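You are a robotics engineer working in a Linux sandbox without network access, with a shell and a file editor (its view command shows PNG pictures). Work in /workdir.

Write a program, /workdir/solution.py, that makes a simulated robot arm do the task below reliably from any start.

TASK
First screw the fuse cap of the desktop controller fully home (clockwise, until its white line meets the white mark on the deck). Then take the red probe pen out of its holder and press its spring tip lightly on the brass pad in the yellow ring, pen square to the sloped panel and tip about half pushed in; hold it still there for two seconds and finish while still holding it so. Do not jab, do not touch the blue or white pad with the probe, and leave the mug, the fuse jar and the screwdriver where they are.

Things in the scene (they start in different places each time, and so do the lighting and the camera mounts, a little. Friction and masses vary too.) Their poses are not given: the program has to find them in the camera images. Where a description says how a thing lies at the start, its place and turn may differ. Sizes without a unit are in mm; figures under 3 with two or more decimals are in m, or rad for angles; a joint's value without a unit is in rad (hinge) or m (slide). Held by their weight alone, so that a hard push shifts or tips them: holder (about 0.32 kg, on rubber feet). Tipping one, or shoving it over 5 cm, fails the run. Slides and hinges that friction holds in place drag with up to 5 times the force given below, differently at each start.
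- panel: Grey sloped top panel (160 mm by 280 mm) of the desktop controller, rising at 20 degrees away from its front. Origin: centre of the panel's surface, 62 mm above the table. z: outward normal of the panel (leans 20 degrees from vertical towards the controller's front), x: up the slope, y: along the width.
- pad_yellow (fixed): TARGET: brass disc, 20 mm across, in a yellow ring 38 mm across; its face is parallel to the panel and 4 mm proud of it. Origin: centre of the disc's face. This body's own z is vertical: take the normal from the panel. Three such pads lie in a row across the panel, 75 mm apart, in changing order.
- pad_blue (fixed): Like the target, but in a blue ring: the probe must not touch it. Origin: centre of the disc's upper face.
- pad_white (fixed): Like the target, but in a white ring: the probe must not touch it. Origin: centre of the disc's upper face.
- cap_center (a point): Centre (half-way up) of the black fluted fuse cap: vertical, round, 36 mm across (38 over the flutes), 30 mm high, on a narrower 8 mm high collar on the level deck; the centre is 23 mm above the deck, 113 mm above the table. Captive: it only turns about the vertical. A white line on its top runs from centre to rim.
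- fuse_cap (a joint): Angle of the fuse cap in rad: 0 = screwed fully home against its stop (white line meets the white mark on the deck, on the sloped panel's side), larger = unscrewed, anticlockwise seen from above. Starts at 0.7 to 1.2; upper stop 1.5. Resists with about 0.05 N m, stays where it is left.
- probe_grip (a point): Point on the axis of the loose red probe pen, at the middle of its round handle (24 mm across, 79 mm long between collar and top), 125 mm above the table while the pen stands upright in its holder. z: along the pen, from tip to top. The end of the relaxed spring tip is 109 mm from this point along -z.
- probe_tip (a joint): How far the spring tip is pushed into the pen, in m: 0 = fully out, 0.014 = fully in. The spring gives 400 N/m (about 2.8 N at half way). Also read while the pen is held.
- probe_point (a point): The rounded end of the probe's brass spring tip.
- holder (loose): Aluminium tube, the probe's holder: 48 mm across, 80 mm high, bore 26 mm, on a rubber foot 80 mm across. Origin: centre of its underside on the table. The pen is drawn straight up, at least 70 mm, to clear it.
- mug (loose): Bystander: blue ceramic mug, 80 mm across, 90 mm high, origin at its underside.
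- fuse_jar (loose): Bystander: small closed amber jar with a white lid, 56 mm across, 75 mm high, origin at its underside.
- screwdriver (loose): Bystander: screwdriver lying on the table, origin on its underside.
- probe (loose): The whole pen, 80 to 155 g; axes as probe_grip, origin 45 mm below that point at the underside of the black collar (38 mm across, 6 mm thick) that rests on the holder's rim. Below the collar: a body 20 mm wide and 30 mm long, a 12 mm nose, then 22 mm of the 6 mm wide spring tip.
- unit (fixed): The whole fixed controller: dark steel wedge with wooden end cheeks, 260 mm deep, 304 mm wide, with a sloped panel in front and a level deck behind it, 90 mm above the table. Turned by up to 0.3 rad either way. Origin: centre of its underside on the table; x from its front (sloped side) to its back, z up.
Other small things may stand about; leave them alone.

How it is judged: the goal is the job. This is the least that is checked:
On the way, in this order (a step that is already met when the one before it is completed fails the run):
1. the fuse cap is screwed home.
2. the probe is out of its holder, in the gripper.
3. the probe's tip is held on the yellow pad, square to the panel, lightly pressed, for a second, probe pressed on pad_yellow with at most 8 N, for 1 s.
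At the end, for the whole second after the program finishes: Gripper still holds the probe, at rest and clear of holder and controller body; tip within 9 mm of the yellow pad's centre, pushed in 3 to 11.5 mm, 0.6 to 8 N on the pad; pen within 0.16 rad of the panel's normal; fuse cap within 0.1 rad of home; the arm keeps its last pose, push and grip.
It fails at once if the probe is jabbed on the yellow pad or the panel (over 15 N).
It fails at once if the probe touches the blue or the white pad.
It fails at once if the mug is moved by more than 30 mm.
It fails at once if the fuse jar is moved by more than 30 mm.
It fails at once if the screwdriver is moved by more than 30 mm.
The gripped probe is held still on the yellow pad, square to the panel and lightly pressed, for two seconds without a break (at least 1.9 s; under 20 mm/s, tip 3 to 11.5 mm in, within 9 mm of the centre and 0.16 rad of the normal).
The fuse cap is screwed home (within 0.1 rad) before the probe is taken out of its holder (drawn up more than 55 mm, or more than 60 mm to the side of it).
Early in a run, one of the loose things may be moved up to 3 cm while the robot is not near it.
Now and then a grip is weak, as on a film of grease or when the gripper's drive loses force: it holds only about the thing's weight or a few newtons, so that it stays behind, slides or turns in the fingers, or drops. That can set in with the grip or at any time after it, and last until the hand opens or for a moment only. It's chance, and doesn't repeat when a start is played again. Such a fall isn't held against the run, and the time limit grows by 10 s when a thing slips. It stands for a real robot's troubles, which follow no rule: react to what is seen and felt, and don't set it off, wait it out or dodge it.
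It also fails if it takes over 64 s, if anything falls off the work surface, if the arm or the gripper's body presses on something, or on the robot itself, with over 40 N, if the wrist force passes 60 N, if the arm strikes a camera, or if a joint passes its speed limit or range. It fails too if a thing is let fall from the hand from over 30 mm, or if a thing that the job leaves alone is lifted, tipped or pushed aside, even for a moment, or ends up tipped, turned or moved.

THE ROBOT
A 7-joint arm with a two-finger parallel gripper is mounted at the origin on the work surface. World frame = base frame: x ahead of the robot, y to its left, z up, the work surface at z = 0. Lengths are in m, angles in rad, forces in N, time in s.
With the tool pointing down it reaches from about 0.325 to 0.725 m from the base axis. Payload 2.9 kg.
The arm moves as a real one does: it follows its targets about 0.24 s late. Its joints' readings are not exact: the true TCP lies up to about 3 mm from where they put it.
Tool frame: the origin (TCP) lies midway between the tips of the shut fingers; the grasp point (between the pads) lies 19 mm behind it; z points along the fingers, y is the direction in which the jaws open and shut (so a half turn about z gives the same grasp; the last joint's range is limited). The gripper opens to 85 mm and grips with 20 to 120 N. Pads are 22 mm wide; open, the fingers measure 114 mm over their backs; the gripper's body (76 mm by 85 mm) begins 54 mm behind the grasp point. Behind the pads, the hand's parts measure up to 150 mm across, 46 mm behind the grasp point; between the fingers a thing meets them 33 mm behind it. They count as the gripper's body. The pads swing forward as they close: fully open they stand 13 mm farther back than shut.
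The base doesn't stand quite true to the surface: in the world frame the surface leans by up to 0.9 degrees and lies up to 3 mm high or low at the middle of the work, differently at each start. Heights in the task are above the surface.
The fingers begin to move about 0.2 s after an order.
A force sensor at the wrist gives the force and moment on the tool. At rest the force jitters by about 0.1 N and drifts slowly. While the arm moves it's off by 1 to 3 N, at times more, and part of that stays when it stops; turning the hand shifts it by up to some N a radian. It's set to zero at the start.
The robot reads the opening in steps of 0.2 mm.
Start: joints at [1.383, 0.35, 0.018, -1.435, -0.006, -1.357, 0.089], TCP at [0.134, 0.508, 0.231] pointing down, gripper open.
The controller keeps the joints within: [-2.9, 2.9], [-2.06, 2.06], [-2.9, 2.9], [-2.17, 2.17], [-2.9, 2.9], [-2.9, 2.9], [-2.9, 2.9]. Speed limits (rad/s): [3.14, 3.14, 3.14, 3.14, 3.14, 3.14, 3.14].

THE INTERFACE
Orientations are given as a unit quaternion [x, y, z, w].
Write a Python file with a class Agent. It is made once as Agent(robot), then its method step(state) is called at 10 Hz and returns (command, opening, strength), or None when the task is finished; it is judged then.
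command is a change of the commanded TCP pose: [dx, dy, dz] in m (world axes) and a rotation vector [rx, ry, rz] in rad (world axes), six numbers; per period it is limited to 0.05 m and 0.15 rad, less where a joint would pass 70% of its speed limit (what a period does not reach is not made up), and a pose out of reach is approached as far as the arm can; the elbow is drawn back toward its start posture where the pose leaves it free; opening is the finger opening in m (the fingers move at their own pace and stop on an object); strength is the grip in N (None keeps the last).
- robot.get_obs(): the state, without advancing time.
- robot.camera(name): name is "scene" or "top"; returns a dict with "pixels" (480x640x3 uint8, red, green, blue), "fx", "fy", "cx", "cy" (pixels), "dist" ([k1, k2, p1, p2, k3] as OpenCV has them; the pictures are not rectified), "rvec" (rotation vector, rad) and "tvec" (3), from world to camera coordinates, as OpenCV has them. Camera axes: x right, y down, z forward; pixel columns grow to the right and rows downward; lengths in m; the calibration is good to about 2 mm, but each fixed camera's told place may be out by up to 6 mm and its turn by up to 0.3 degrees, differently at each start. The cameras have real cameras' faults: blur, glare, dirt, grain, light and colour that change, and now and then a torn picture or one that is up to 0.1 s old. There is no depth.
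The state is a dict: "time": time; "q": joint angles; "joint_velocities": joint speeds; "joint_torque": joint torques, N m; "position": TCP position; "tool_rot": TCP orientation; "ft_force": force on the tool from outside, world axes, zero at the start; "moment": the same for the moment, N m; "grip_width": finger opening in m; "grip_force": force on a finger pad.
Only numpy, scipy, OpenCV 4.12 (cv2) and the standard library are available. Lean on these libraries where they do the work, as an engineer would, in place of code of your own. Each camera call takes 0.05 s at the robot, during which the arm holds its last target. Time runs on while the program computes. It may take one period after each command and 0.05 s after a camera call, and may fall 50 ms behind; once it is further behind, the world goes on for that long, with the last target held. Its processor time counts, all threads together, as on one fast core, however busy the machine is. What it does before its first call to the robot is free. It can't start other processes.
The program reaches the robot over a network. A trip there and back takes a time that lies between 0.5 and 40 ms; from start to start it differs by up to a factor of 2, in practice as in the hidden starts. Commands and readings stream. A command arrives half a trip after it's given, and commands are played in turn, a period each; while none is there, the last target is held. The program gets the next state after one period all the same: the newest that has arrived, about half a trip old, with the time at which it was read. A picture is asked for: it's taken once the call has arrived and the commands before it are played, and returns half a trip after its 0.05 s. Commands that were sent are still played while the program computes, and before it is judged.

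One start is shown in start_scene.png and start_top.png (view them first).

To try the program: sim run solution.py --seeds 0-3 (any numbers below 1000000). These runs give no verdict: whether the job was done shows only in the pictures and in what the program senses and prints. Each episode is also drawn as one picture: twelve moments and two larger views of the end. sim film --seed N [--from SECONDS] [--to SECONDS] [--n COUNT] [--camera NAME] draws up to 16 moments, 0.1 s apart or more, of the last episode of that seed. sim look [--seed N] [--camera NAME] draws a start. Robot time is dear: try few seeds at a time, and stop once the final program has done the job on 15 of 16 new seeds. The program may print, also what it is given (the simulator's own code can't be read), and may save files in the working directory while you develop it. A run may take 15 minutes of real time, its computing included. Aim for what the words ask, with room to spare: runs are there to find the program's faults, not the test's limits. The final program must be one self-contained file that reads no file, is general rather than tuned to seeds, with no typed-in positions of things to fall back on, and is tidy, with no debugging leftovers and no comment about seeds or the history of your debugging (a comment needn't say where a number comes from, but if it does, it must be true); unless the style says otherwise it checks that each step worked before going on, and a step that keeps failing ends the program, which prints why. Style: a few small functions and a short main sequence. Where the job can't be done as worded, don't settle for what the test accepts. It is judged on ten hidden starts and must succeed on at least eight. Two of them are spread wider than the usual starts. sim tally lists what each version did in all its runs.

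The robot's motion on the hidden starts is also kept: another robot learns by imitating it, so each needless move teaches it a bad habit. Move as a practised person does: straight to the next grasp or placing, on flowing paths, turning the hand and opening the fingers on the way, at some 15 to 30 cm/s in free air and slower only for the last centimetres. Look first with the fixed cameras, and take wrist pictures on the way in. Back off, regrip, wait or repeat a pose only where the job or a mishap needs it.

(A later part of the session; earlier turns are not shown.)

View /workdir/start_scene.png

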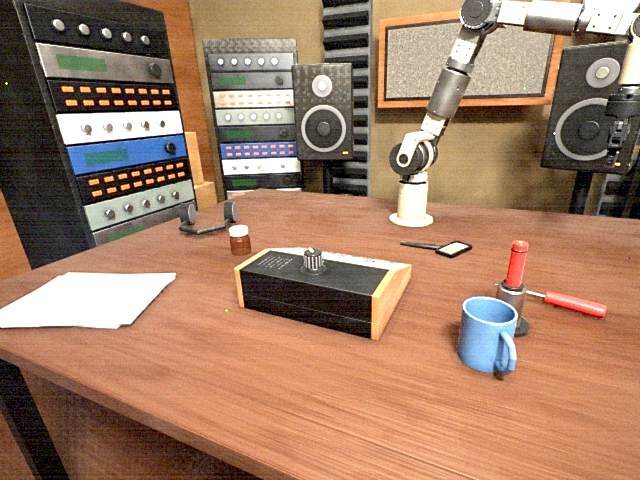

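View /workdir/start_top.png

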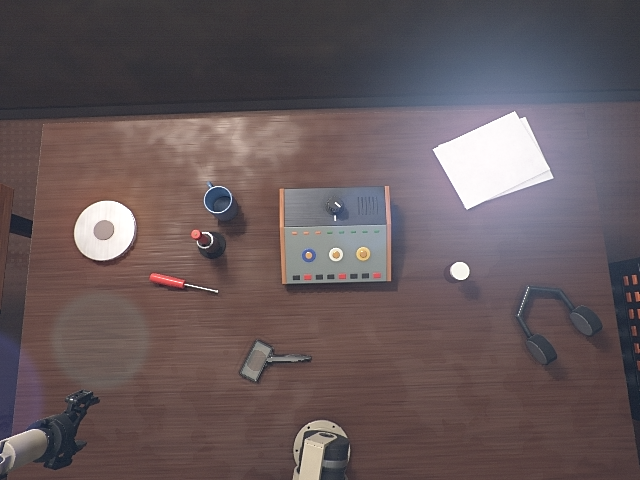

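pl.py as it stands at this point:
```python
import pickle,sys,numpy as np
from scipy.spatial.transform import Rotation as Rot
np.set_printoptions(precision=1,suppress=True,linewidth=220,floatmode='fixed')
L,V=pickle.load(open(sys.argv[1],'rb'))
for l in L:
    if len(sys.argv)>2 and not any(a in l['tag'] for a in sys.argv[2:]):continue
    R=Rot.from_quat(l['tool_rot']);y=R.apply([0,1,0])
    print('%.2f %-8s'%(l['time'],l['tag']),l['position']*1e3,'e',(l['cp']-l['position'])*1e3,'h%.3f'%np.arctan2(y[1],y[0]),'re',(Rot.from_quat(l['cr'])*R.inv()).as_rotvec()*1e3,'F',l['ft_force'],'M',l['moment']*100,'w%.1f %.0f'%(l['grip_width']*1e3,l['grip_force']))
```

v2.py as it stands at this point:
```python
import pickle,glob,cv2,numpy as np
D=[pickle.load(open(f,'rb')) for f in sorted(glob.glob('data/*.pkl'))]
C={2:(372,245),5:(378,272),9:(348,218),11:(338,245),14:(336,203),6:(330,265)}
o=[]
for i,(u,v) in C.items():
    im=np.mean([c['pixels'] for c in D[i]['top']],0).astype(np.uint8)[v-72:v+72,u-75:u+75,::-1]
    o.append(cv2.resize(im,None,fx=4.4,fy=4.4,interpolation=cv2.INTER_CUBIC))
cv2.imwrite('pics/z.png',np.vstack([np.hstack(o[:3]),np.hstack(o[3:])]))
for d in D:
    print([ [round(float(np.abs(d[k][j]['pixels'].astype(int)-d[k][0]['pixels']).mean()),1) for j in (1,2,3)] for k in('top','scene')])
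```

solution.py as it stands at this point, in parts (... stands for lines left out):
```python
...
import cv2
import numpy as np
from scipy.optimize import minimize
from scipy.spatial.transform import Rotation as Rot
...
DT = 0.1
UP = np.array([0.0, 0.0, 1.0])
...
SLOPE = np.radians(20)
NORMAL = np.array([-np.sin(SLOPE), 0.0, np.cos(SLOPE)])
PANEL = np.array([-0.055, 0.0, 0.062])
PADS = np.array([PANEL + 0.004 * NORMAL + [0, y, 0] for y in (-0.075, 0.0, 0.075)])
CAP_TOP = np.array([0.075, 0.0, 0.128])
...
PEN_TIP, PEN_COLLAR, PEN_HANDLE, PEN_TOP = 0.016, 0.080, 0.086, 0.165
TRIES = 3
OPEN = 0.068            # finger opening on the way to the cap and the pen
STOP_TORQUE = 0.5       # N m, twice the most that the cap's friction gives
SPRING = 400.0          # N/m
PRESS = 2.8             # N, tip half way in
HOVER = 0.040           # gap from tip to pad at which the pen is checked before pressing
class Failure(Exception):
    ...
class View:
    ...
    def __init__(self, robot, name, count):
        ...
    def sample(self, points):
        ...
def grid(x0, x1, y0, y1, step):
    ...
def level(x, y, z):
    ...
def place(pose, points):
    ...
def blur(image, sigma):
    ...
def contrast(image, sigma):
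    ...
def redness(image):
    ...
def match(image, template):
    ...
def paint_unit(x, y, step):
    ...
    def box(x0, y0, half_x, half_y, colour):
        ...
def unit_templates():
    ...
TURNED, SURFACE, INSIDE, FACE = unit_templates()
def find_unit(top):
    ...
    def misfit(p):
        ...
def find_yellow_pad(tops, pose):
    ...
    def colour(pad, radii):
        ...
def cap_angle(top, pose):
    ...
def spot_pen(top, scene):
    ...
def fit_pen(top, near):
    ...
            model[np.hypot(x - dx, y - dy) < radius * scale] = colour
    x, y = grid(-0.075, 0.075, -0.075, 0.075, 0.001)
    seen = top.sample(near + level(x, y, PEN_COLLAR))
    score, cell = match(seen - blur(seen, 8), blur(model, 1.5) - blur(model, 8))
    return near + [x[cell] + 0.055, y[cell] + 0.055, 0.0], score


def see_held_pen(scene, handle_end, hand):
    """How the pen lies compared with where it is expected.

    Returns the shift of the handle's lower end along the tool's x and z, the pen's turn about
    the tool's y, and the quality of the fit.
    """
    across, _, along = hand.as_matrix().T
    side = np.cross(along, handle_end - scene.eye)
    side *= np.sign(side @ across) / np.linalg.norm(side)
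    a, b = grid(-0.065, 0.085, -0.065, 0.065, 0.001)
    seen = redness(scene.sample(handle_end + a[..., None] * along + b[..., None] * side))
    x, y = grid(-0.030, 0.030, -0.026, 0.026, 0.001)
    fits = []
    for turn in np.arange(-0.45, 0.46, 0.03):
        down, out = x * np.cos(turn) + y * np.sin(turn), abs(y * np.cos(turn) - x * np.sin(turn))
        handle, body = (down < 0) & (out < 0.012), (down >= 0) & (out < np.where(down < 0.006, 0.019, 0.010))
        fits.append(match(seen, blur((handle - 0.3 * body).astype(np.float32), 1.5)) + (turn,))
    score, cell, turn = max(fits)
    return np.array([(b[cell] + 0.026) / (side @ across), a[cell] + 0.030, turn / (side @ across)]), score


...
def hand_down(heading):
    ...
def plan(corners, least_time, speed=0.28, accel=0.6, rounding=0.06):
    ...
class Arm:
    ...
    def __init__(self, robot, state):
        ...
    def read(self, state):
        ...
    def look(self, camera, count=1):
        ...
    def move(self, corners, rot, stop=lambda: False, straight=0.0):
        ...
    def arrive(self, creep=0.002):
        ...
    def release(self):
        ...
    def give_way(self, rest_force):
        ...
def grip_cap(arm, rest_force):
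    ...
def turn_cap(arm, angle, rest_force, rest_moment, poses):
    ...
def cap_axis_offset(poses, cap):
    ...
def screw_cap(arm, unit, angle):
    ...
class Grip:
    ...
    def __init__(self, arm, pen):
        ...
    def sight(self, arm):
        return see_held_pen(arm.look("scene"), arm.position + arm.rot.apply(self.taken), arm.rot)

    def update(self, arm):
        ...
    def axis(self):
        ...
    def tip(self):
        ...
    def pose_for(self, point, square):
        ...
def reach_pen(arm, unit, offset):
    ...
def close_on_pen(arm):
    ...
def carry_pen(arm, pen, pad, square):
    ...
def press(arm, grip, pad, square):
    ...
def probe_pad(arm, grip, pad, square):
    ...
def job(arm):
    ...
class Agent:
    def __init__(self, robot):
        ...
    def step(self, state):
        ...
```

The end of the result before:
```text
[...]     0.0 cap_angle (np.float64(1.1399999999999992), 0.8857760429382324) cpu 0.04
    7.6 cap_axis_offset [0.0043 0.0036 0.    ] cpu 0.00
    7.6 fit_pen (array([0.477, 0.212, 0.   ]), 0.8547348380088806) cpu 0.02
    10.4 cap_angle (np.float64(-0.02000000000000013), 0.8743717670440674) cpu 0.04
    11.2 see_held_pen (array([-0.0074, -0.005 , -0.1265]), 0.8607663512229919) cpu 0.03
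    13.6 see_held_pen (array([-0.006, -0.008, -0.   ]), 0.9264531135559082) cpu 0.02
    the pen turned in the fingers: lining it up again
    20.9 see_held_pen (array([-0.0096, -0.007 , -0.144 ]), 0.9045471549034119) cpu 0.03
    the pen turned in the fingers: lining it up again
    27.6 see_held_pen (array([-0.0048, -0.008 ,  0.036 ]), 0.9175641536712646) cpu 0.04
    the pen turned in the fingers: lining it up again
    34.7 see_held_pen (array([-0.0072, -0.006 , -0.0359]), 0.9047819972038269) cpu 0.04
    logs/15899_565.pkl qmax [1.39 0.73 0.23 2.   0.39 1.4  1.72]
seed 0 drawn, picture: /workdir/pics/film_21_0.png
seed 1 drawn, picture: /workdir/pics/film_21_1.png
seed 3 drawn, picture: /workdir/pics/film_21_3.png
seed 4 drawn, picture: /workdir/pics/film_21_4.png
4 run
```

```bash
cd /workdir; python3 pl.py logs/15902_520.pkl | awk '$1>4.2' | cut -c1-175 | sed 's/re \[[^]]*\]//'; cat > v5.py <<'E'
from solution import *
import pickle,sys
class Rb:
    def __init__(s,c):s.c=c
    def camera(s,n):return s.c
o=[]
for f in sys.argv[1:]:
  L,(shots,calls)=pickle.load(open(f,'rb'))
  for n,t,r,a in calls:
    if n!='see_held_pen':continue
    cam=[c for m,tt,c,_ in shots if m=='scene' and tt==t][0]
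    v=View(Rb(cam),'',1);p,R=a[:2];z=R.apply(UP);side=np.cross(z,p-v.eye);side/=np.linalg.norm(side)
    a,b=grid(-.09,.09,-.05,.05,.0005);im=v.sample(p+a[...,None]*z+b[...,None]*side)[...,::-1].astype(np.uint8).copy()
    for d in(0,.07):cv2.circle(im,(100,int((d+.09)/.0005)),2,(0,255,0))
    cv2.putText(im,f[-7:-4]+' %.1f'%t,(5,20),0,.6,(255,255,255));o.append(im)
o+=[o[0]*0]*(-len(o)%9)
cv2.imwrite('pics/z.png',np.vstack([np.hstack(o[i:i+9]) for i in range(0,len(o),9)]))
E
python3 v5.py logs/*
```

View /workdir/pics/z.png

```text
4.23 screw_c/arrive [ 596.8 -142.6  110.3] e [-1.5  0.7 -7.3] h0.403  F [ 0.2  0.1 -0.5] M [-1.1  0.8  0.1] w68.1 0
4.33 screw_c/grip_ca [ 596.8 -142.7  108.2] e [-1.5  0.8 -5.2] h0.402  F [-0.4 -0.3 -0.5] M [-0.8  0.6  0.6] w68.1 0
4.43 screw_c/grip_ca [ 596.7 -142.7  106.8] e [-1.4  0.8 -3.8] h0.402  F [-0.5 -0.0 -0.0] M [-1.2  0.4  0.6] w68.1 0
4.53 screw_c/grip_ca [ 596.6 -142.5  105.7] e [-1.3  0.6 -2.7] h0.402  F [-0.5  0.1 -0.2] M [-0.9  0.6 -0.2] w68.1 0
4.63 screw_c/grip_ca [ 596.5 -142.2  104.7] e [-1.2  0.3 -1.7] h0.403  F [-0.5  0.1 -0.1] M [-0.8  0.6 -0.0] w64.0 0
4.73 screw_c/grip_ca [ 596.4 -141.7  103.9] e [-1.1 -0.2 -0.9] h0.403  F [-0.3  0.1 -0.2] M [-1.1  0.7  0.4] w60.1 0
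4.83 screw_c/grip_ca [ 596.4 -141.1  103.1] e [-1.1 -0.8 -0.1] h0.404  F [-0.4  0.4 -0.4] M [-0.3 -0.1  0.1] w56.0 0
4.93 screw_c/grip_ca [ 596.5 -140.5  103.2] e [-1.2 -1.4 -0.2] h0.405  F [-0.3  0.1 -0.5] M [-0.6  0.3  0.0] w52.1 0
5.03 screw_c/grip_ca [ 596.9 -139.8  104.2] e [-1.7 -2.1 -1.2] h0.406  F [-0.1  0.3 -0.5] M [ 0.8 -0.7  0.5] w48.0 0
5.13 screw_c/grip_ca [ 596.8 -141.0  105.1] e [-1.5 -0.9 -2.1] h0.405  F [ 0.1 -0.2 -0.3] M [-1.8  0.5 -0.2] w44.1 0
5.23 screw_c/grip_ca [ 596.7 -142.0  105.6] e [-1.4  0.1 -2.6] h0.403  F [-0.2 -0.2 -0.3] M [-0.9 -0.1  0.4] w40.0 0
5.33 screw_c/grip_ca [ 596.2 -142.4  105.8] e [-1.0  0.5 -2.8] h0.399  F [ 0.1  0.4 -0.5] M [ 3.4 -2.1 -0.2] w36.1 1
5.43 screw_c/turn_ca [ 596.2 -142.4  105.9] e [-1.0  0.5 -2.9] h0.398  F [-0.4  0.7  0.1] M [12.8  1.0 -0.3] w35.2 23
5.53 screw_c/turn_ca [ 596.2 -142.4  106.1] e [-1.0  0.5 -3.1] h0.398  F [-0.2  1.0  0.6] M [18.4  0.3  0.9] w34.2 54
5.63 screw_c/turn_ca [ 596.2 -142.4  106.1] e [-0.9  0.5 -3.1] h0.394  F [-0.2  1.0  0.5] M [19.5 -0.3 11.3] w34.2 54
5.73 screw_c/turn_ca [ 596.1 -142.5  106.1] e [-0.8  0.6 -3.1] h0.364  F [-1.9  0.9  1.7] M [16.9 25.7 12.5] w34.2 54
5.83 screw_c/turn_ca [ 595.7 -142.6  106.2] e [-0.5  0.7 -3.2] h0.311  F [-0.4  1.4 -3.4] M [28.3 -3.4 12.8] w34.2 54
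5.93 screw_c/turn_ca [ 595.2 -142.7  106.3] e [ 0.0  0.9 -3.3] h0.234  F [-0.1  1.5 -9.4] M [13.0 -6.3 12.2] w34.2 53
6.03 screw_c/turn_ca [ 594.6 -142.9  106.3] e [ 0.6  1.0 -3.3] h0.145  F [ -0.3   0.3 -12.6] M [ 4.4 -3.8 12.7] w34.2 53
6.13 screw_c/turn_ca [ 594.0 -142.9  106.3] e [ 1.3  1.1 -3.3] h0.050  F [ 1.6 -0.3 -8.6] M [  7.5 -27.2  11.8] w34.2 53
6.23 screw_c/turn_ca [ 593.4 -143.0  106.3] e [ 1.9  1.1 -3.3] h-0.048  F [-1.0  0.6 -7.6] M [13.6  1.9 12.9] w34.2 53
6.33 screw_c/turn_ca [ 592.7 -142.9  106.3] e [ 2.6  1.1 -3.3] h-0.147  F [-0.6  0.9 -8.5] M [12.7  0.3 12.8] w34.2 53
6.43 screw_c/turn_ca [ 592.1 -142.8  106.2] e [ 3.0  1.1 -3.2] h-0.246  F [-3.6  1.6 -5.5] M [38.0 69.9 15.4] w34.2 53
6.53 screw_c/turn_ca [ 591.5 -142.6  106.2] e [ 3.2  1.1 -3.2] h-0.341  F [-6.3  2.4 -3.8] M [ 51.6 104.1  16.7] w34.2 54
6.63 screw_c/turn_ca [ 591.1 -142.4  106.2] e [ 3.3  1.1 -3.2] h-0.419  F [-6.2  3.3 -2.7] M [ 60.7 123.7  16.7] w34.2 54
6.73 screw_c/turn_ca [ 590.7 -142.3  106.2] e [ 3.3  1.2 -3.2] h-0.478  F [-7.1  3.0 -3.1] M [ 64.5 136.1  16.9] w34.2 54
6.83 screw_c/turn_ca [ 590.5 -142.1  106.2] e [ 3.0  1.2 -3.2] h-0.523  F [-8.8  2.9 -4.3] M [ 67.4 159.3  18.5] w34.2 54
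6.93 screw_c/turn_ca [ 590.3 -142.0  106.2] e [ 2.5  1.3 -3.2] h-0.561  F [-9.9  3.1 -3.4] M [ 75.3 189.3  19.1] w34.2 54
7.03 screw_c/turn_ca [ 590.1 -141.9  106.2] e [ 1.9  1.5 -3.2] h-0.595  F [-11.5   3.5  -2.4] M [ 91.9 219.1  19.7] w34.2 54
7.13 screw_c/turn_ca [ 590.0 -141.8  106.2] e [ 1.2  1.7 -3.2] h-0.627  F [-12.3   4.8  -0.9] M [111.5 242.2  20.9] w34.2 54
7.23 screw_c/release [ 589.8 -141.7  106.1] e [ 1.4  1.7 -3.1] h-0.651  F [-10.4   4.5   3.9] M [110.8 200.6  84.7] w34.2 55
7.33 screw_c/release [ 589.6 -141.6  106.1] e [ 1.6  1.5 -3.1] h-0.671  F [-7.4  2.8  4.3] M [ 80.3 127.5 138.0] w34.2 55
7.43 screw_c/release [ 589.6 -141.5  106.1] e [ 1.6  1.5 -3.1] h-0.669  F [-6.6  0.6  3.4] M [ 37.0 120.7 120.4] w34.2 54
7.53 reach_p/move [ 593.2 -142.3  106.0] e [-2.0  2.2  1.7] h-0.678  F [ 1.0 -0.6 -0.2] M [-2.4 -2.5  0.1] w47.4 0
7.84 reach_p/move [ 592.7 -141.3  106.1] e [-1.5  1.2 11.5] h-0.652  F [-0.1 -0.5 -0.4] M [-1.0  0.6 -0.1] w68.1 0
7.94 reach_p/move [ 593.2 -141.1  107.3] e [-2.0  1.0 25.8] h-0.648  F [ 0.5 -0.3 -0.3] M [-2.2 -4.0 -0.0] w68.1 0
8.04 reach_p/move [ 590.9 -140.5  110.4] e [ 0.3  0.8 43.8] h-0.641  F [-0.2 -0.3 -0.8] M [-0.7  1.2  0.0] w68.1 0
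8.14 reach_p/move [ 590.0 -140.4  119.1] e [ 1.9 10.3 59.0] h-0.630  F [-0.3 -0.5 -0.7] M [-1.1  0.7 -0.3] w68.1 0
8.24 reach_p/move [ 591.3 -140.5  134.1] e [ 2.2 32.6 58.8] h-0.614  F [-0.3 -0.2 -0.6] M [-1.9 -0.9 -0.1] w68.1 0
8.34 reach_p/move [ 591.6 -139.4  152.4] e [ 3.7 57.8 46.1] h-0.596  F [ 0.0 -1.1  0.2] M [-1.6 -0.2  0.1] w68.1 0
8.44 reach_p/move [ 591.3 -136.5  171.0] e [ 6.0 81.7 30.0] h-0.580  F [ 0.1 -2.5  0.5] M [-15.4   1.1  -0.8] w68.1 0
8.54 reach_p/move [ 593.4 -118.5  185.3] e [ 5.7 90.5 18.3] h-0.546  F [ 0.9 -0.3 -0.2] M [ 0.5 -1.4  0.3] w68.1 0
8.64 reach_p/move [596.3 -92.7 194.2] e [ 4.8 91.6 11.8] h-0.504  F [-0.2  0.4  0.1] M [-1.9  0.3  0.1] w68.1 0
8.74 reach_p/move [598.6 -66.1 200.0] e [ 4.4 91.7  8.6] h-0.461  F [-0.0 -0.0 -0.6] M [-1.1  1.0  0.3] w68.1 0
8.84 reach_p/move [600.6 -38.8 203.9] e [ 4.2 91.3  7.1] h-0.416  F [-0.9  0.4 -0.4] M [-1.0  0.4 -1.1] w68.1 0
8.94 reach_p/move [602.6 -11.5 207.1] e [ 4.2 90.8  6.4] h-0.370  F [ 0.9 -0.8 -0.5] M [-0.7  0.0 -0.3] w68.1 0
9.04 reach_p/move [604.4  15.9 210.1] e [ 4.3 90.2  6.0] h-0.323  F [ 0.6  1.5 -0.9] M [-1.0  0.2 -0.7] w68.1 0
9.14 reach_p/move [606.3  42.9 214.9] e [ 4.3 90.0  3.7] h-0.277  F [ 1.0 -0.4 -0.7] M [-0.5  0.6  0.0] w68.1 0
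9.24 reach_p/move [608.3  69.8 220.5] e [ 4.2 89.9 -0.8] h-0.231  F [-0.3  0.1  0.2] M [-1.4  0.2  0.2] w68.1 0
9.34 reach_p/move [610.1  96.6 223.5] e [  4.1  86.6 -10.9] h-0.187  F [-0.8 -0.5  0.6] M [-1.1  0.7 -0.1] w68.1 0
9.44 reach_p/move [612.0 123.3 225.6] e [  3.2  73.8 -29.7] h-0.144  F [-1.0 -0.2  0.5] M [-0.9  0.6  0.0] w68.1 0
9.54 reach_p/move [613.7 149.5 224.7] e [  1.7  51.6 -47.5] h-0.103  F [ 0.3 -0.6  1.3] M [-0.6  0.4  0.1] w68.1 0
9.64 reach_p/move [613.2 173.6 216.4] e [  2.3  27.6 -55.6] h-0.062  F [-1.3  2.4  0.5] M [11.6  6.3  1.4] w68.1 0
9.74 reach_p/move [616.3 187.0 203.8] e [ -0.9  14.2 -56.8] h-0.033  F [1.1 0.0 0.9] M [ 3.4 -3.9  0.6] w68.1 0
9.84 reach_p/move [617.9 194.3 188.6] e [ -2.5   6.8 -52.5] h-0.007  F [-0.1 -0.3 -0.1] M [1.0 0.8 0.9] w68.1 0
9.94 reach_p/move [618.2 197.9 173.1] e [ -2.8   3.3 -45.0] h0.014  F [-0.2 -0.6  0.1] M [-0.3  0.1 -0.2] w68.1 0
10.04 reach_p/move [618.1 200.5 159.2] e [ -2.6   0.7 -36.4] h0.032  F [-0.1  0.9 -0.8] M [-0.2 -0.2  0.5] w68.1 0
10.14 reach_p/move [617.4 201.8 146.8] e [ -2.0  -0.6 -26.8] h0.043  F [-0.8  0.5 -0.7] M [-0.0  1.4  0.3] w68.1 0
10.24 reach_p/arrive [617.3 200.9 137.4] e [ -1.9   0.3 -17.4] h0.048  F [ 0.3 -0.8 -0.5] M [-1.5  0.8 -0.2] w68.1 0
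10.34 reach_p/arrive [617.4 199.9 130.8] e [ -1.9   1.3 -10.8] h0.050  F [-0.3 -0.3 -0.7] M [-1.0  1.3  0.7] w68.1 0
10.44 carry_p/close_o [617.5 199.1 127.0] e [-2.1  2.1 -7.0] h0.051  F [-0.8 -0.3 -0.8] M [-1.1  0.7  0.5] w68.1 0
10.59 carry_p/close_o [617.6 198.7 124.6] e [-2.1  2.5 -4.6] h0.050  F [-0.2 -0.1 -0.3] M [-0.8  0.8 -0.5] w68.1 0
10.69 carry_p/close_o [617.5 198.7 123.9] e [-2.0  2.5 -3.9] h0.050  F [-0.1 -0.1 -0.3] M [-0.9  0.5 -0.5] w68.1 0
10.79 carry_p/close_o [617.4 198.8 123.5] e [-1.9  2.4 -3.5] h0.050  F [-0.2  0.0 -0.4] M [-1.0  0.3  0.5] w54.9 0
10.89 carry_p/close_o [617.2 198.8 123.3] e [-1.8  2.3 -3.3] h0.050  F [-0.1 -0.1 -0.4] M [-1.2  0.2  0.4] w39.8 0
10.99 carry_p/close_o [616.3 198.8 123.1] e [-0.9  2.4 -3.1] h0.050  F [-0.2 -0.1 -0.1] M [-0.4  4.9 -0.5] w24.7 0
11.09 carry_p/close_o [616.8 199.2 123.3] e [-1.4  2.0 -3.3] h0.050  F [-0.4 -0.6 -0.0] M [-6.9 -0.7 -0.6] w22.7 59
11.19 carry_p/move [616.8 199.2 123.2] e [-1.4  2.0  1.9] h0.050  F [ 0.0 -0.1  1.3] M [-3.0 -4.8  0.1] w22.7 59
11.34 carry_p/move [616.5 199.2 122.4] e [-1.1  2.0 13.3] h0.050  F [ 0.1 -0.2 -0.3] M [-0.7 -9.1  0.0] w23.8 4
11.44 carry_p/move [616.3 199.1 122.4] e [-0.9  2.0 29.8] h0.050  F [ 0.5  0.2 -0.8] M [  1.8 -13.1   0.7] w23.8 3
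11.54 carry_p/move [615.4 198.8 125.1] e [ 0.0  2.4 49.5] h0.050  F [-0.2  0.1 -0.6] M [-0.6 -5.7 -0.2] w23.8 3
11.64 carry_p/move [615.4 198.5 133.0] e [ 0.0  2.7 68.8] h0.050  F [ 0.4 -0.7 -1.6] M [-0.1 -1.2  0.1] w23.8 3
11.74 carry_p/move [616.4 197.9 149.6] e [-1.9  1.6 79.8] h0.048  F [ 0.1  0.3 -1.5] M [-3.9  2.5 -0.1] w23.8 2
11.84 carry_p/move [616.8 198.8 169.8] e [ -7.9 -10.6  83.8] h0.049  F [ 0.2  0.8 -1.6] M [ 0.6 -1.3  0.1] w19.5 0
11.94 carry_p/release [616.5 200.0 193.5] e [-3.8 -5.9 30.0] h0.051  F [ 1.0  1.1 -0.6] M [ 0.5 -2.0  0.0] w3.3 0
12.04 carry_p/release [614.5 199.0 217.6] e [-1.8 -4.9  6.0] h0.055  F [-0.1 -0.2  0.7] M [-0.7  1.3  0.2] w0.0 0
12.14 carry_p/release [613.5 197.5 228.0] e [-0.8 -3.3 -4.4] h0.056  F [ 0.0 -0.1  0.8] M [-1.3  0.9  0.6] w0.0 0
12.24 carry_p/release [613.5 196.1 228.2] e [-0.8 -2.0 -4.7] h0.055  F [-0.1 -0.1 -0.1] M [-1.4 -0.2  0.1] w13.4 0
12.34 carry_p/release [614.1 194.8 228.5] e [-1.4 -0.7 -5.0] h0.054  F [-0.2 -0.2 -0.0] M [-0.7  1.2  0.8] w28.3 0
12.44 carry_p/release [614.3 193.6 227.6] e [-1.6  0.5 -4.1] h0.052  F [-0.0 -0.1 -0.4] M [-0.7  1.0  0.2] w43.2 0
12.54 carry_p/move [614.6 192.5 227.1] e [-1.6  2.2 -7.3] h0.051  F [-0.1  0.0 -0.3] M [-0.9  0.8  0.3] w58.0 0
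12.64 carry_p/move [614.8 191.7 226.8] e [ -1.2   4.5 -16.4] h0.049  F [ 0.1 -0.2 -0.2] M [-1.5  0.5  0.1] w67.9 0
12.74 carry_p/move [615.1 190.8 225.8] e [ -0.7   7.8 -30.6] h0.047  F [-0.0 -0.1 -0.2] M [-1.6  0.6 -0.5] w68.1 0
12.84 carry_p/move [615.4 191.5 223.1] e [ -0.2   8.9 -47.1] h0.048  F [-0.4 -0.3  0.0] M [-1.9  0.7 -0.2] w68.1 0
12.94 carry_p/move [615.9 193.9 217.4] e [ -0.5   7.2 -57.9] h0.050  F [0.7 0.4 1.1] M [-1.7  0.8  0.6] w68.1 0
13.04 carry_p/move [616.3 196.5 203.4] e [ -0.8   4.7 -57.7] h0.051  F [ 0.3 -0.3  0.3] M [ 0.0  0.5 -0.2] w68.1 0
13.14 carry_p/move [616.6 198.4 187.3] e [ -1.1   2.7 -52.4] h0.052  F [ 0.2  0.1 -0.3] M [-0.2  0.4  0.2] w68.1 0
13.24 carry_p/move [616.9 199.5 171.9] e [ -1.4   1.7 -44.9] h0.052  F [-0.8 -0.4 -0.5] M [-1.0  0.4  0.6] w68.1 0
13.34 carry_p/move [617.0 200.0 158.1] e [ -1.6   1.2 -36.1] h0.052  F [-0.4 -0.3  1.0] M [-1.0  0.6  0.3] w68.1 0
13.44 carry_p/move [617.0 200.1 146.0] e [ -1.6   1.1 -26.0] h0.052  F [ 0.1 -0.0 -0.6] M [-1.0  0.7  0.5] w68.1 0
13.54 carry_p/arrive [616.9 200.2 136.5] e [ -1.5   1.0 -16.5] h0.052  F [-0.8 -0.4 -1.6] M [-0.4  0.7  0.2] w68.1 0
13.64 carry_p/arrive [616.8 200.2 130.2] e [ -1.4   1.0 -10.2] h0.051  F [ 0.3 -0.2 -0.5] M [-0.7  0.4 -0.1] w68.1 0
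13.74 carry_p/close_o [616.8 200.2 126.6] e [-1.4  1.0 -6.6] h0.051  F [-0.2 -0.4 -0.2] M [-1.3  0.5  0.4] w68.1 0
13.84 carry_p/close_o [616.8 200.2 124.8] e [-1.4  1.0 -4.8] h0.051  F [-0.2 -0.2 -0.3] M [-0.9  0.5 -0.0] w68.1 0
13.94 carry_p/close_o [616.8 200.2 124.0] e [-1.4  1.0 -4.0] h0.051  F [-0.2 -0.0 -0.2] M [-0.5  0.7  0.2] w68.1 0
14.04 carry_p/close_o [616.8 200.2 123.5] e [-1.4  1.0 -3.5] h0.051  F [-0.3  0.1 -0.2] M [-0.8  1.0 -0.4] w54.9 0
14.14 carry_p/close_o [616.8 200.2 123.3] e [-1.3  1.0 -3.3] h0.051  F [-0.2  0.0 -0.2] M [-0.7  0.6  0.5] w39.8 0
14.24 carry_p/close_o [616.7 200.2 123.2] e [-1.2  1.0 -3.2] h0.051  F [-0.6  0.0 -0.3] M [ 0.5  3.3 -0.4] w24.7 0
14.34 carry_p/close_o [616.6 200.1 123.4] e [-1.2  1.1 -3.4] h0.051  F [-0.4  0.0  0.3] M [1.7 3.7 1.1] w22.7 59
14.44 carry_p/move [616.6 200.2 123.4] e [-1.2  1.0  1.8] h0.052  F [-0.5 -0.0  1.1] M [-3.2  0.3 -0.5] w22.7 59
14.59 carry_p/move [616.6 200.1 123.3] e [-1.2  1.0 12.3] h0.051  F [-0.4  0.1  1.6] M [-0.6  1.9  0.9] w22.7 59
14.69 carry_p/move [616.6 200.1 123.4] e [-1.2  1.0 28.8] h0.051  F [-0.3 -0.0  1.5] M [-0.6 -4.4  0.3] w22.7 59
14.79 carry_p/move [614.4 199.2 124.2] e [ 1.0  2.0 50.2] h0.051  F [-0.6 -0.2 -2.6] M [-1.9  3.3 -0.1] w22.7 59
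14.89 carry_p/move [614.5 198.6 132.1] e [ 0.9  2.6 69.6] h0.050  F [-0.3 -0.5 -2.5] M [-0.8 -0.3  0.1] w22.7 59
14.99 carry_p/move [615.6 199.6 148.7] e [-1.1 -0.1 80.5] h0.051  F [-0.1 -0.3 -2.3] M [-1.6 -1.8  0.1] w22.7 59
15.09 carry_p/move [615.8 201.2 168.8] e [ -6.8 -12.8  84.6] h0.052  F [-0.5 -0.5 -1.7] M [ 0.2 -0.9  0.6] w22.7 59
15.19 carry_p/move [615.5 202.0 192.3] e [-17.6 -35.5  73.1] h0.053  F [ 0.8  0.4 -1.1] M [ 2.0 -3.1  0.2] w22.7 59
15.29 carry_p/move [613.2 200.3 216.7] e [-27.6 -58.4  49.3] h0.057  F [-0.7 -0.4 -1.1] M [ 3.6 -5.6 -0.1] w22.7 59
15.39 carry_p/move [607.5 193.5 238.4] e [-34.4 -76.2  26.1] h0.065  F [ 0.4  1.8 -2.5] M [1.6 5.7 0.2] w22.7 59
15.49 carry_p/move [601.4 176.7 255.2] e [-40.7 -84.1   7.6] h0.066  F [1.5 0.7 0.4] M [ 4.3 -8.2  0.3] w22.7 59
15.59 carry_p/move [590.4 154.9 262.1] e [-42.2 -87.0  -1.0] h0.066  F [ 0.0  0.4 -2.0] M [ 1.4 -0.0  0.7] w22.7 59
15.69 carry_p/move [579.5 131.7 264.9] e [-43.7 -88.4  -5.4] h0.067  F [ 1.1 -0.2 -1.6] M [0.0 2.2 0.2] w22.7 59
15.79 carry_p/move [567.9 107.5 265.5] e [-44.5 -88.9  -7.6] h0.068  F [ 1.1  0.3 -2.3] M [-0.5  3.0  0.1] w22.7 59
15.89 carry_p/move [555.1  82.7 264.9] e [-44.1 -88.7  -8.7] h0.068  F [ 0.0 -0.2 -2.4] M [-1.6  8.5  0.4] w22.7 59
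15.99 carry_p/move [543.1  57.9 263.9] e [-44.6 -88.6  -9.3] h0.069  F [ 1.0 -0.9 -2.6] M [-1.3  7.6 -0.0] w22.7 59
16.09 carry_p/move [531.0  33.0 262.5] e [-44.9 -88.3  -9.6] h0.070  F [-1.5 -0.1 -2.6] M [-1.3  9.5  0.1] w22.7 59
16.19 carry_p/move [518.9   8.1 261.1] e [-45.2 -88.1  -9.8] h0.071  F [ 0.2 -1.0 -2.0] M [-1.4 12.2  0.4] w22.7 59
16.29 carry_p/move [506.7 -16.8 259.6] e [-45.4 -87.8 -10.0] h0.073  F [-0.3 -0.4 -0.3] M [-2.3 14.3  0.4] w22.7 59
16.39 carry_p/move [494.5 -41.7 258.0] e [-45.7 -87.6 -10.0] h0.074  F [-1.1 -0.6 -0.9] M [-1.2 16.6 -0.1] w22.7 59
16.49 carry_p/move [482.3 -66.6 256.4] e [-45.3 -86.1  -9.9] h0.076  F [-0.2 -0.3 -2.0] M [-2.2 19.5  0.1] w22.7 59
16.59 carry_p/move [470.1 -91.4 254.7] e [-43.5 -82.0  -9.7] h0.076  F [-0.2  0.4 -1.0] M [-2.9 21.3  0.2] w22.7 59
16.69 carry_p/move [ 458.1 -115.8  253.0] e [-40.3 -75.8 -10.3] h0.076  F [-0.6 -1.2 -0.7] M [-3.7 24.0 -0.6] w22.7 59
16.79 carry_p/move [ 446.7 -138.8  251.4] e [-35.6 -68.2 -12.8] h0.076  F [ 0.3  0.6 -1.8] M [-4.4 25.9  0.2] w22.7 59
16.89 carry_p/move [ 436.1 -160.3  249.5] e [-28.5 -58.4 -18.5] h0.075  F [-0.7  0.8 -2.4] M [-4.0 27.4 -0.3] w22.7 59
16.99 carry_p/move [ 426.8 -180.1  246.8] e [-16.9 -41.4 -26.3] h0.072  F [ 0.0 -0.7 -0.9] M [-3.8 29.0 -0.9] w22.7 59
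17.09 carry_p/move [ 418.5 -198.6  244.1] e [ -5.7 -22.8 -31.6] h0.066  F [-0.2  0.5 -0.3] M [-8.1 29.7 -1.4] w22.7 59
17.19 carry_p/move [ 412.5 -213.2  238.6] e [  2.2  -8.1 -31.5] h0.063  F [-0.5 -1.1 -1.5] M [-18.2  41.9  -4.5] w22.7 59
17.29 carry_p/move [ 413.1 -217.4  230.9] e [  2.7  -3.8 -26.7] h0.061  F [ 0.2 -0.6 -1.9] M [-5.8 32.7 -1.0] w22.7 59
17.39 probe_p/arrive [ 415.1 -218.8  222.5] e [  0.7  -2.5 -18.2] h0.061  F [ 0.4 -0.4 -1.9] M [-1.6 29.3  0.6] w22.7 59
17.49 probe_p/arrive [ 416.6 -219.1  215.7] e [ -0.8  -2.2 -11.5] h0.061  F [ 0.0  0.1 -2.5] M [-2.3 32.4 -0.0] w22.7 59
17.59 probe_p/arrive [ 417.3 -219.7  211.5] e [-1.5 -1.5 -7.3] h0.060  F [-0.0  0.2 -1.9] M [-2.6 32.6  0.6] w22.7 59
17.69 probe_p/arrive [ 417.4 -220.6  209.4] e [-1.7 -0.7 -5.2] h0.057  F [ 0.3 -0.1 -1.2] M [-2.7 31.7  0.9] w22.7 59
17.79 probe_p/press [ 417.3 -221.3  208.4] e [  0.4   0.1 -10.9] h0.055  F [ 0.1  0.2 -1.4] M [-3.0 32.4 -0.5] w22.7 59
17.94 probe_p/press [ 417.3 -221.8  207.4] e [  2.4   0.7 -16.6] h0.053  F [-0.0  0.1 -1.3] M [-2.4 32.2  0.4] w22.7 59
18.04 probe_p/press [ 417.9 -222.3  205.4] e [  3.9   1.4 -21.3] h0.052  F [-0.2 -0.3 -1.1] M [-1.9 31.8  0.3] w22.7 59
18.14 probe_p/press [ 419.0 -222.3  201.0] e [  4.9   1.7 -23.6] h0.052  F [ 0.1 -0.8 -1.3] M [-1.9 31.9  0.7] w22.7 59
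18.24 probe_p/press [ 420.7 -222.1  195.3] e [  5.1   1.6 -23.8] h0.052  F [ 0.7  0.1 -1.5] M [-2.5 31.9  0.0] w22.7 59
18.34 probe_p/press [ 422.6 -221.9  189.1] e [  3.8   1.5 -19.9] h0.052  F [ 0.2  0.6 -0.9] M [-2.1 32.1  0.5] w22.7 59
18.44 probe_p/press [ 424.5 -221.7  182.9] e [  2.1   1.3 -14.9] h0.052  F [-0.1  0.5 -1.4] M [-3.0 32.3 -0.7] w22.7 59
18.54 probe_p/press [ 426.0 -221.4  177.9] e [  0.7   1.1 -10.6] h0.052  F [ 0.4  0.2 -1.5] M [-2.6 32.2  0.4] w22.7 59
18.64 probe_p/press [ 427.1 -221.1  174.7] e [-0.4  0.8 -7.5] h0.052  F [-0.0  0.1 -1.5] M [-2.5 31.7 -0.0] w22.7 59
18.74 probe_p/press [ 427.8 -220.8  172.6] e [-1.1  0.5 -6.0] h0.053  F [-0.1  0.2 -1.8] M [-3.1 31.8  0.5] w22.7 59
18.84 probe_p/press [ 428.2 -220.5  171.5] e [-1.4  0.0 -5.5] h0.054  F [-0.2  0.1 -1.5] M [-2.5 32.4 -0.0] w22.7 59
18.94 probe_p/press [ 428.2 -220.7  170.7] e [-1.2  0.2 -5.6] h0.053  F [ 0.0  0.1 -1.2] M [-3.2 32.6  0.6] w22.7 59
19.04 probe_p/press [ 428.2 -220.9  170.0] e [-0.9  0.5 -6.1] h0.052  F [-0.0  0.0 -1.4] M [-2.6 31.8  0.8] w22.7 59
19.14 probe_p/press [ 428.3 -221.1  169.2] e [-0.5  0.7 -6.8] h0.052  F [ 0.0 -0.0 -1.7] M [-2.4 31.8 -0.3] w22.7 59
19.24 probe_p/press [ 428.4 -221.3  168.3] e [-0.4  0.9 -6.7] h0.051  F [-0.0 -0.2 -1.2] M [-2.3 32.1  0.4] w22.7 59
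19.34 probe_p/press [ 428.7 -221.4  167.2] e [-0.3  1.0 -6.6] h0.051  F [-0.1 -0.2 -1.3] M [-2.5 32.7  0.0] w22.7 59
19.44 probe_p/press [ 429.0 -221.4  166.1] e [-0.2  1.1 -6.4] h0.051  F [-0.2 -0.1 -1.2] M [-2.0 32.2  0.1] w22.7 59
19.54 probe_p/press [ 429.3 -221.4  165.1] e [ 0.0  1.1 -6.8] h0.051  F [ 0.3 -0.1 -1.5] M [-3.0 32.1 -0.2] w22.7 59
19.64 probe_p/press [ 429.6 -221.4  164.0] e [ 0.0  1.1 -6.8] h0.051  F [ 0.1 -0.1 -1.3] M [-2.6 32.2  0.3] w22.7 59
19.74 probe_p/press [ 430.0 -221.3  162.9] e [ 0.0  1.1 -6.7] h0.052  F [ 0.1 -0.0 -1.2] M [-2.6 31.5  0.2] w22.7 59
19.84 probe_p/press [ 430.4 -221.3  161.8] e [-0.1  1.1 -6.4] h0.052  F [ 0.2 -0.0 -1.0] M [-0.6 31.9  1.1] w22.7 59
19.94 probe_p/press [ 430.7 -221.3  160.8] e [-0.4  1.2 -5.5] h0.052  F [-0.5  0.1 -0.4] M [ 1.8 31.4  2.5] w22.7 59
20.04 probe_p/press [ 431.1 -221.3  159.9] e [-0.6  1.2 -4.9] h0.052  F [-0.5  0.3 -0.2] M [ 3.9 31.0  2.1] w22.7 59
20.14 probe_p/press [ 431.3 -221.3  159.2] e [-0.7  1.2 -4.7] h0.052  F [-0.7  0.2 -0.2] M [ 4.4 32.6  3.4] w22.7 59
20.24 probe_p/press [ 431.5 -221.3  158.7] e [-0.8  1.1 -4.4] h0.052  F [-0.8  0.2  0.1] M [ 2.7 34.0  2.1] w22.7 59
20.34 probe_p/press [ 431.7 -221.3  158.3] e [-0.9  1.1 -4.0] h0.052  F [-1.0  0.2  0.3] M [ 2.8 35.3  2.3] w22.7 59
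20.44 probe_p/press [ 431.8 -221.3  157.9] e [-1.0  1.1 -3.8] h0.052  F [-1.1  0.1  0.4] M [ 0.7 37.4  1.4] w22.7 59
20.54 probe_p/press [ 431.9 -221.2  157.6] e [-1.1  1.1 -3.7] h0.052  F [-0.9 -0.0  0.5] M [-2.4 39.1  0.7] w22.7 59
20.64 probe_p/press [ 432.0 -221.2  157.4] e [-1.1  1.0 -3.7] h0.051  F [-1.1 -0.1  0.4] M [-4.8 41.0 -0.1] w22.7 59
20.74 probe_p/press [ 432.0 -221.2  157.3] e [-1.1  1.1 -3.5] h0.051  F [-1.4 -0.1  0.6] M [-2.6 40.4  0.8] w22.7 59
20.84 probe_p/press [ 432.1 -221.2  157.1] e [-1.1  1.1 -3.4] h0.050  F [-1.1 -0.1  0.7] M [-3.1 41.5  0.6] w22.7 59
20.94 probe_p/press [ 432.1 -221.3  156.9] e [-1.1  1.1 -3.3] h0.049  F [-1.1  0.0  0.8] M [-2.1 40.5  1.1] w22.7 59
21.04 probe_p/press [ 432.2 -221.3  156.8] e [-1.1  1.1 -3.4] h0.049  F [-1.2  0.1  0.6] M [-2.2 40.0  0.7] w22.7 59
21.14 probe_p/press [ 432.2 -221.3  156.6] e [-1.2  1.1 -3.2] h0.048  F [-1.1  0.1  0.9] M [-1.9 39.3 -0.1] w22.7 59
21.24 probe_p/press [ 432.3 -221.3  156.5] e [-1.2  1.2 -3.1] h0.049  F [-1.1  0.3  1.0] M [ 1.6 33.6  2.1] w22.7 59
21.34 probe_p/press [ 432.3 -221.3  156.4] e [-1.3  1.1 -3.0] h0.050  F [-1.0  0.0  0.9] M [-0.2 32.4  1.0] w22.7 59
21.44 probe_p/press [ 432.4 -221.2  156.3] e [-1.3  1.1 -2.9] h0.051  F [-0.9 -0.0  1.2] M [-2.2 28.5  0.3] w22.7 59
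21.54 probe_p/press [ 432.4 -221.2  156.2] e [-1.4  1.0 -2.8] h0.051  F [-0.9 -0.1  1.2] M [-3.8 25.7 -0.4] w22.7 59
21.64 probe_p/press [ 432.5 -221.2  156.1] e [-1.4  1.0 -2.7] h0.051  F [-0.6 -0.2  1.3] M [-4.3 20.9 -0.4] w22.7 59
21.74 probe_p/press [ 432.5 -221.1  156.0] e [-1.4  1.0 -2.5] h0.051  F [-0.5 -0.2  1.4] M [-4.7 19.2 -1.6] w22.7 59
21.84 probe_p/press [ 432.4 -221.1  155.8] e [-1.3  1.0 -2.4] h0.051  F [-0.5 -0.2  1.5] M [-4.6 17.4 -0.2] w22.7 59
21.94 probe_p/press [ 432.3 -221.1  155.7] e [-1.3  1.0 -2.3] h0.051  F [-0.5 -0.1  1.6] M [-5.0 18.1 -1.1] w22.7 59
22.04 probe_p/press [ 432.3 -221.1  155.6] e [-1.2  0.9 -2.1] h0.051  F [-0.4 -0.1  1.5] M [-4.2 16.8 -0.6] w22.7 59
22.14 probe_p/press [ 432.2 -221.1  155.4] e [-1.2  0.9 -2.0] h0.051  F [-0.6 -0.3  1.4] M [-4.8 17.1 -1.5] w22.7 59
22.24 probe_p/press [ 432.1 -221.1  155.5] e [-1.1  0.9 -2.1] h0.051  F [-0.9 -0.1  1.4] M [-4.1 27.5 -0.5] w22.7 59
22.34 probe_p/press [ 432.1 -221.1  155.8] e [-1.0  0.9 -2.4] h0.051  F [-1.2  0.2  1.3] M [-3.1 35.3  0.3] w22.7 59
22.44 probe_p/press [ 432.0 -221.1  156.0] e [-0.9  1.0 -2.6] h0.051  F [-1.2  0.1  1.1] M [-0.2 41.3  1.1] w22.7 59
22.54 probe_p/press [ 432.0 -221.2  156.1] e [-0.9  1.0 -2.7] h0.051  F [-1.3  0.2  1.1] M [ 1.8 46.2  2.0] w22.7 59
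22.64 probe_p/press [ 432.0 -221.2  156.2] e [-0.9  1.0 -2.8] h0.051  F [-1.2  0.1  1.0] M [ 1.2 46.5  1.5] w22.7 59
22.74 probe_p/press [ 432.0 -221.2  156.3] e [-1.0  1.0 -2.9] h0.051  F [-1.2  0.1  1.0] M [ 1.3 47.7  1.7] w22.7 59
22.84 probe_p/press [ 432.0 -221.2  156.4] e [-1.0  1.0 -3.0] h0.051  F [-1.2  0.1  0.8] M [ 1.0 46.1  1.4] w22.7 59
22.94 probe_p/press [ 432.0 -221.2  156.4] e [-1.0  1.1 -3.0] h0.051  F [-1.3  0.2  1.0] M [ 1.0 46.5  1.5] w22.7 59
23.04 probe_p/press [ 432.2 -221.3  156.4] e [-1.1  1.1 -3.0] h0.051  F [-1.1  0.3  0.8] M [ 3.3 45.2  2.5] w22.7 59
23.14 probe_p/press [ 432.3 -221.3  156.5] e [-1.2  1.1 -3.1] h0.051  F [-1.2  0.1  0.9] M [ 0.7 46.6  2.2] w22.7 59
23.24 probe_p/press [ 432.3 -221.3  156.5] e [-1.2  1.1 -3.1] h0.051  F [-1.2  0.2  0.8] M [ 0.9 45.7  2.0] w22.7 59
23.34 probe_p/press [ 432.3 -221.3  156.5] e [-1.2  1.1 -3.1] h0.051  F [-1.1  0.2  0.9] M [ 0.8 45.5  1.3] w22.7 59
23.44 probe_p/press [ 432.3 -221.3  156.5] e [-1.2  1.1 -3.1] h0.051  F [-1.1  0.2  0.9] M [ 0.5 45.5  1.4] w22.7 59
23.54          [ 432.3 -221.3  156.5] e [-1.2  1.1 -3.1] h0.051  F [-1.2  0.2  0.9] M [ 0.3 45.5  2.0] w22.7 59
```

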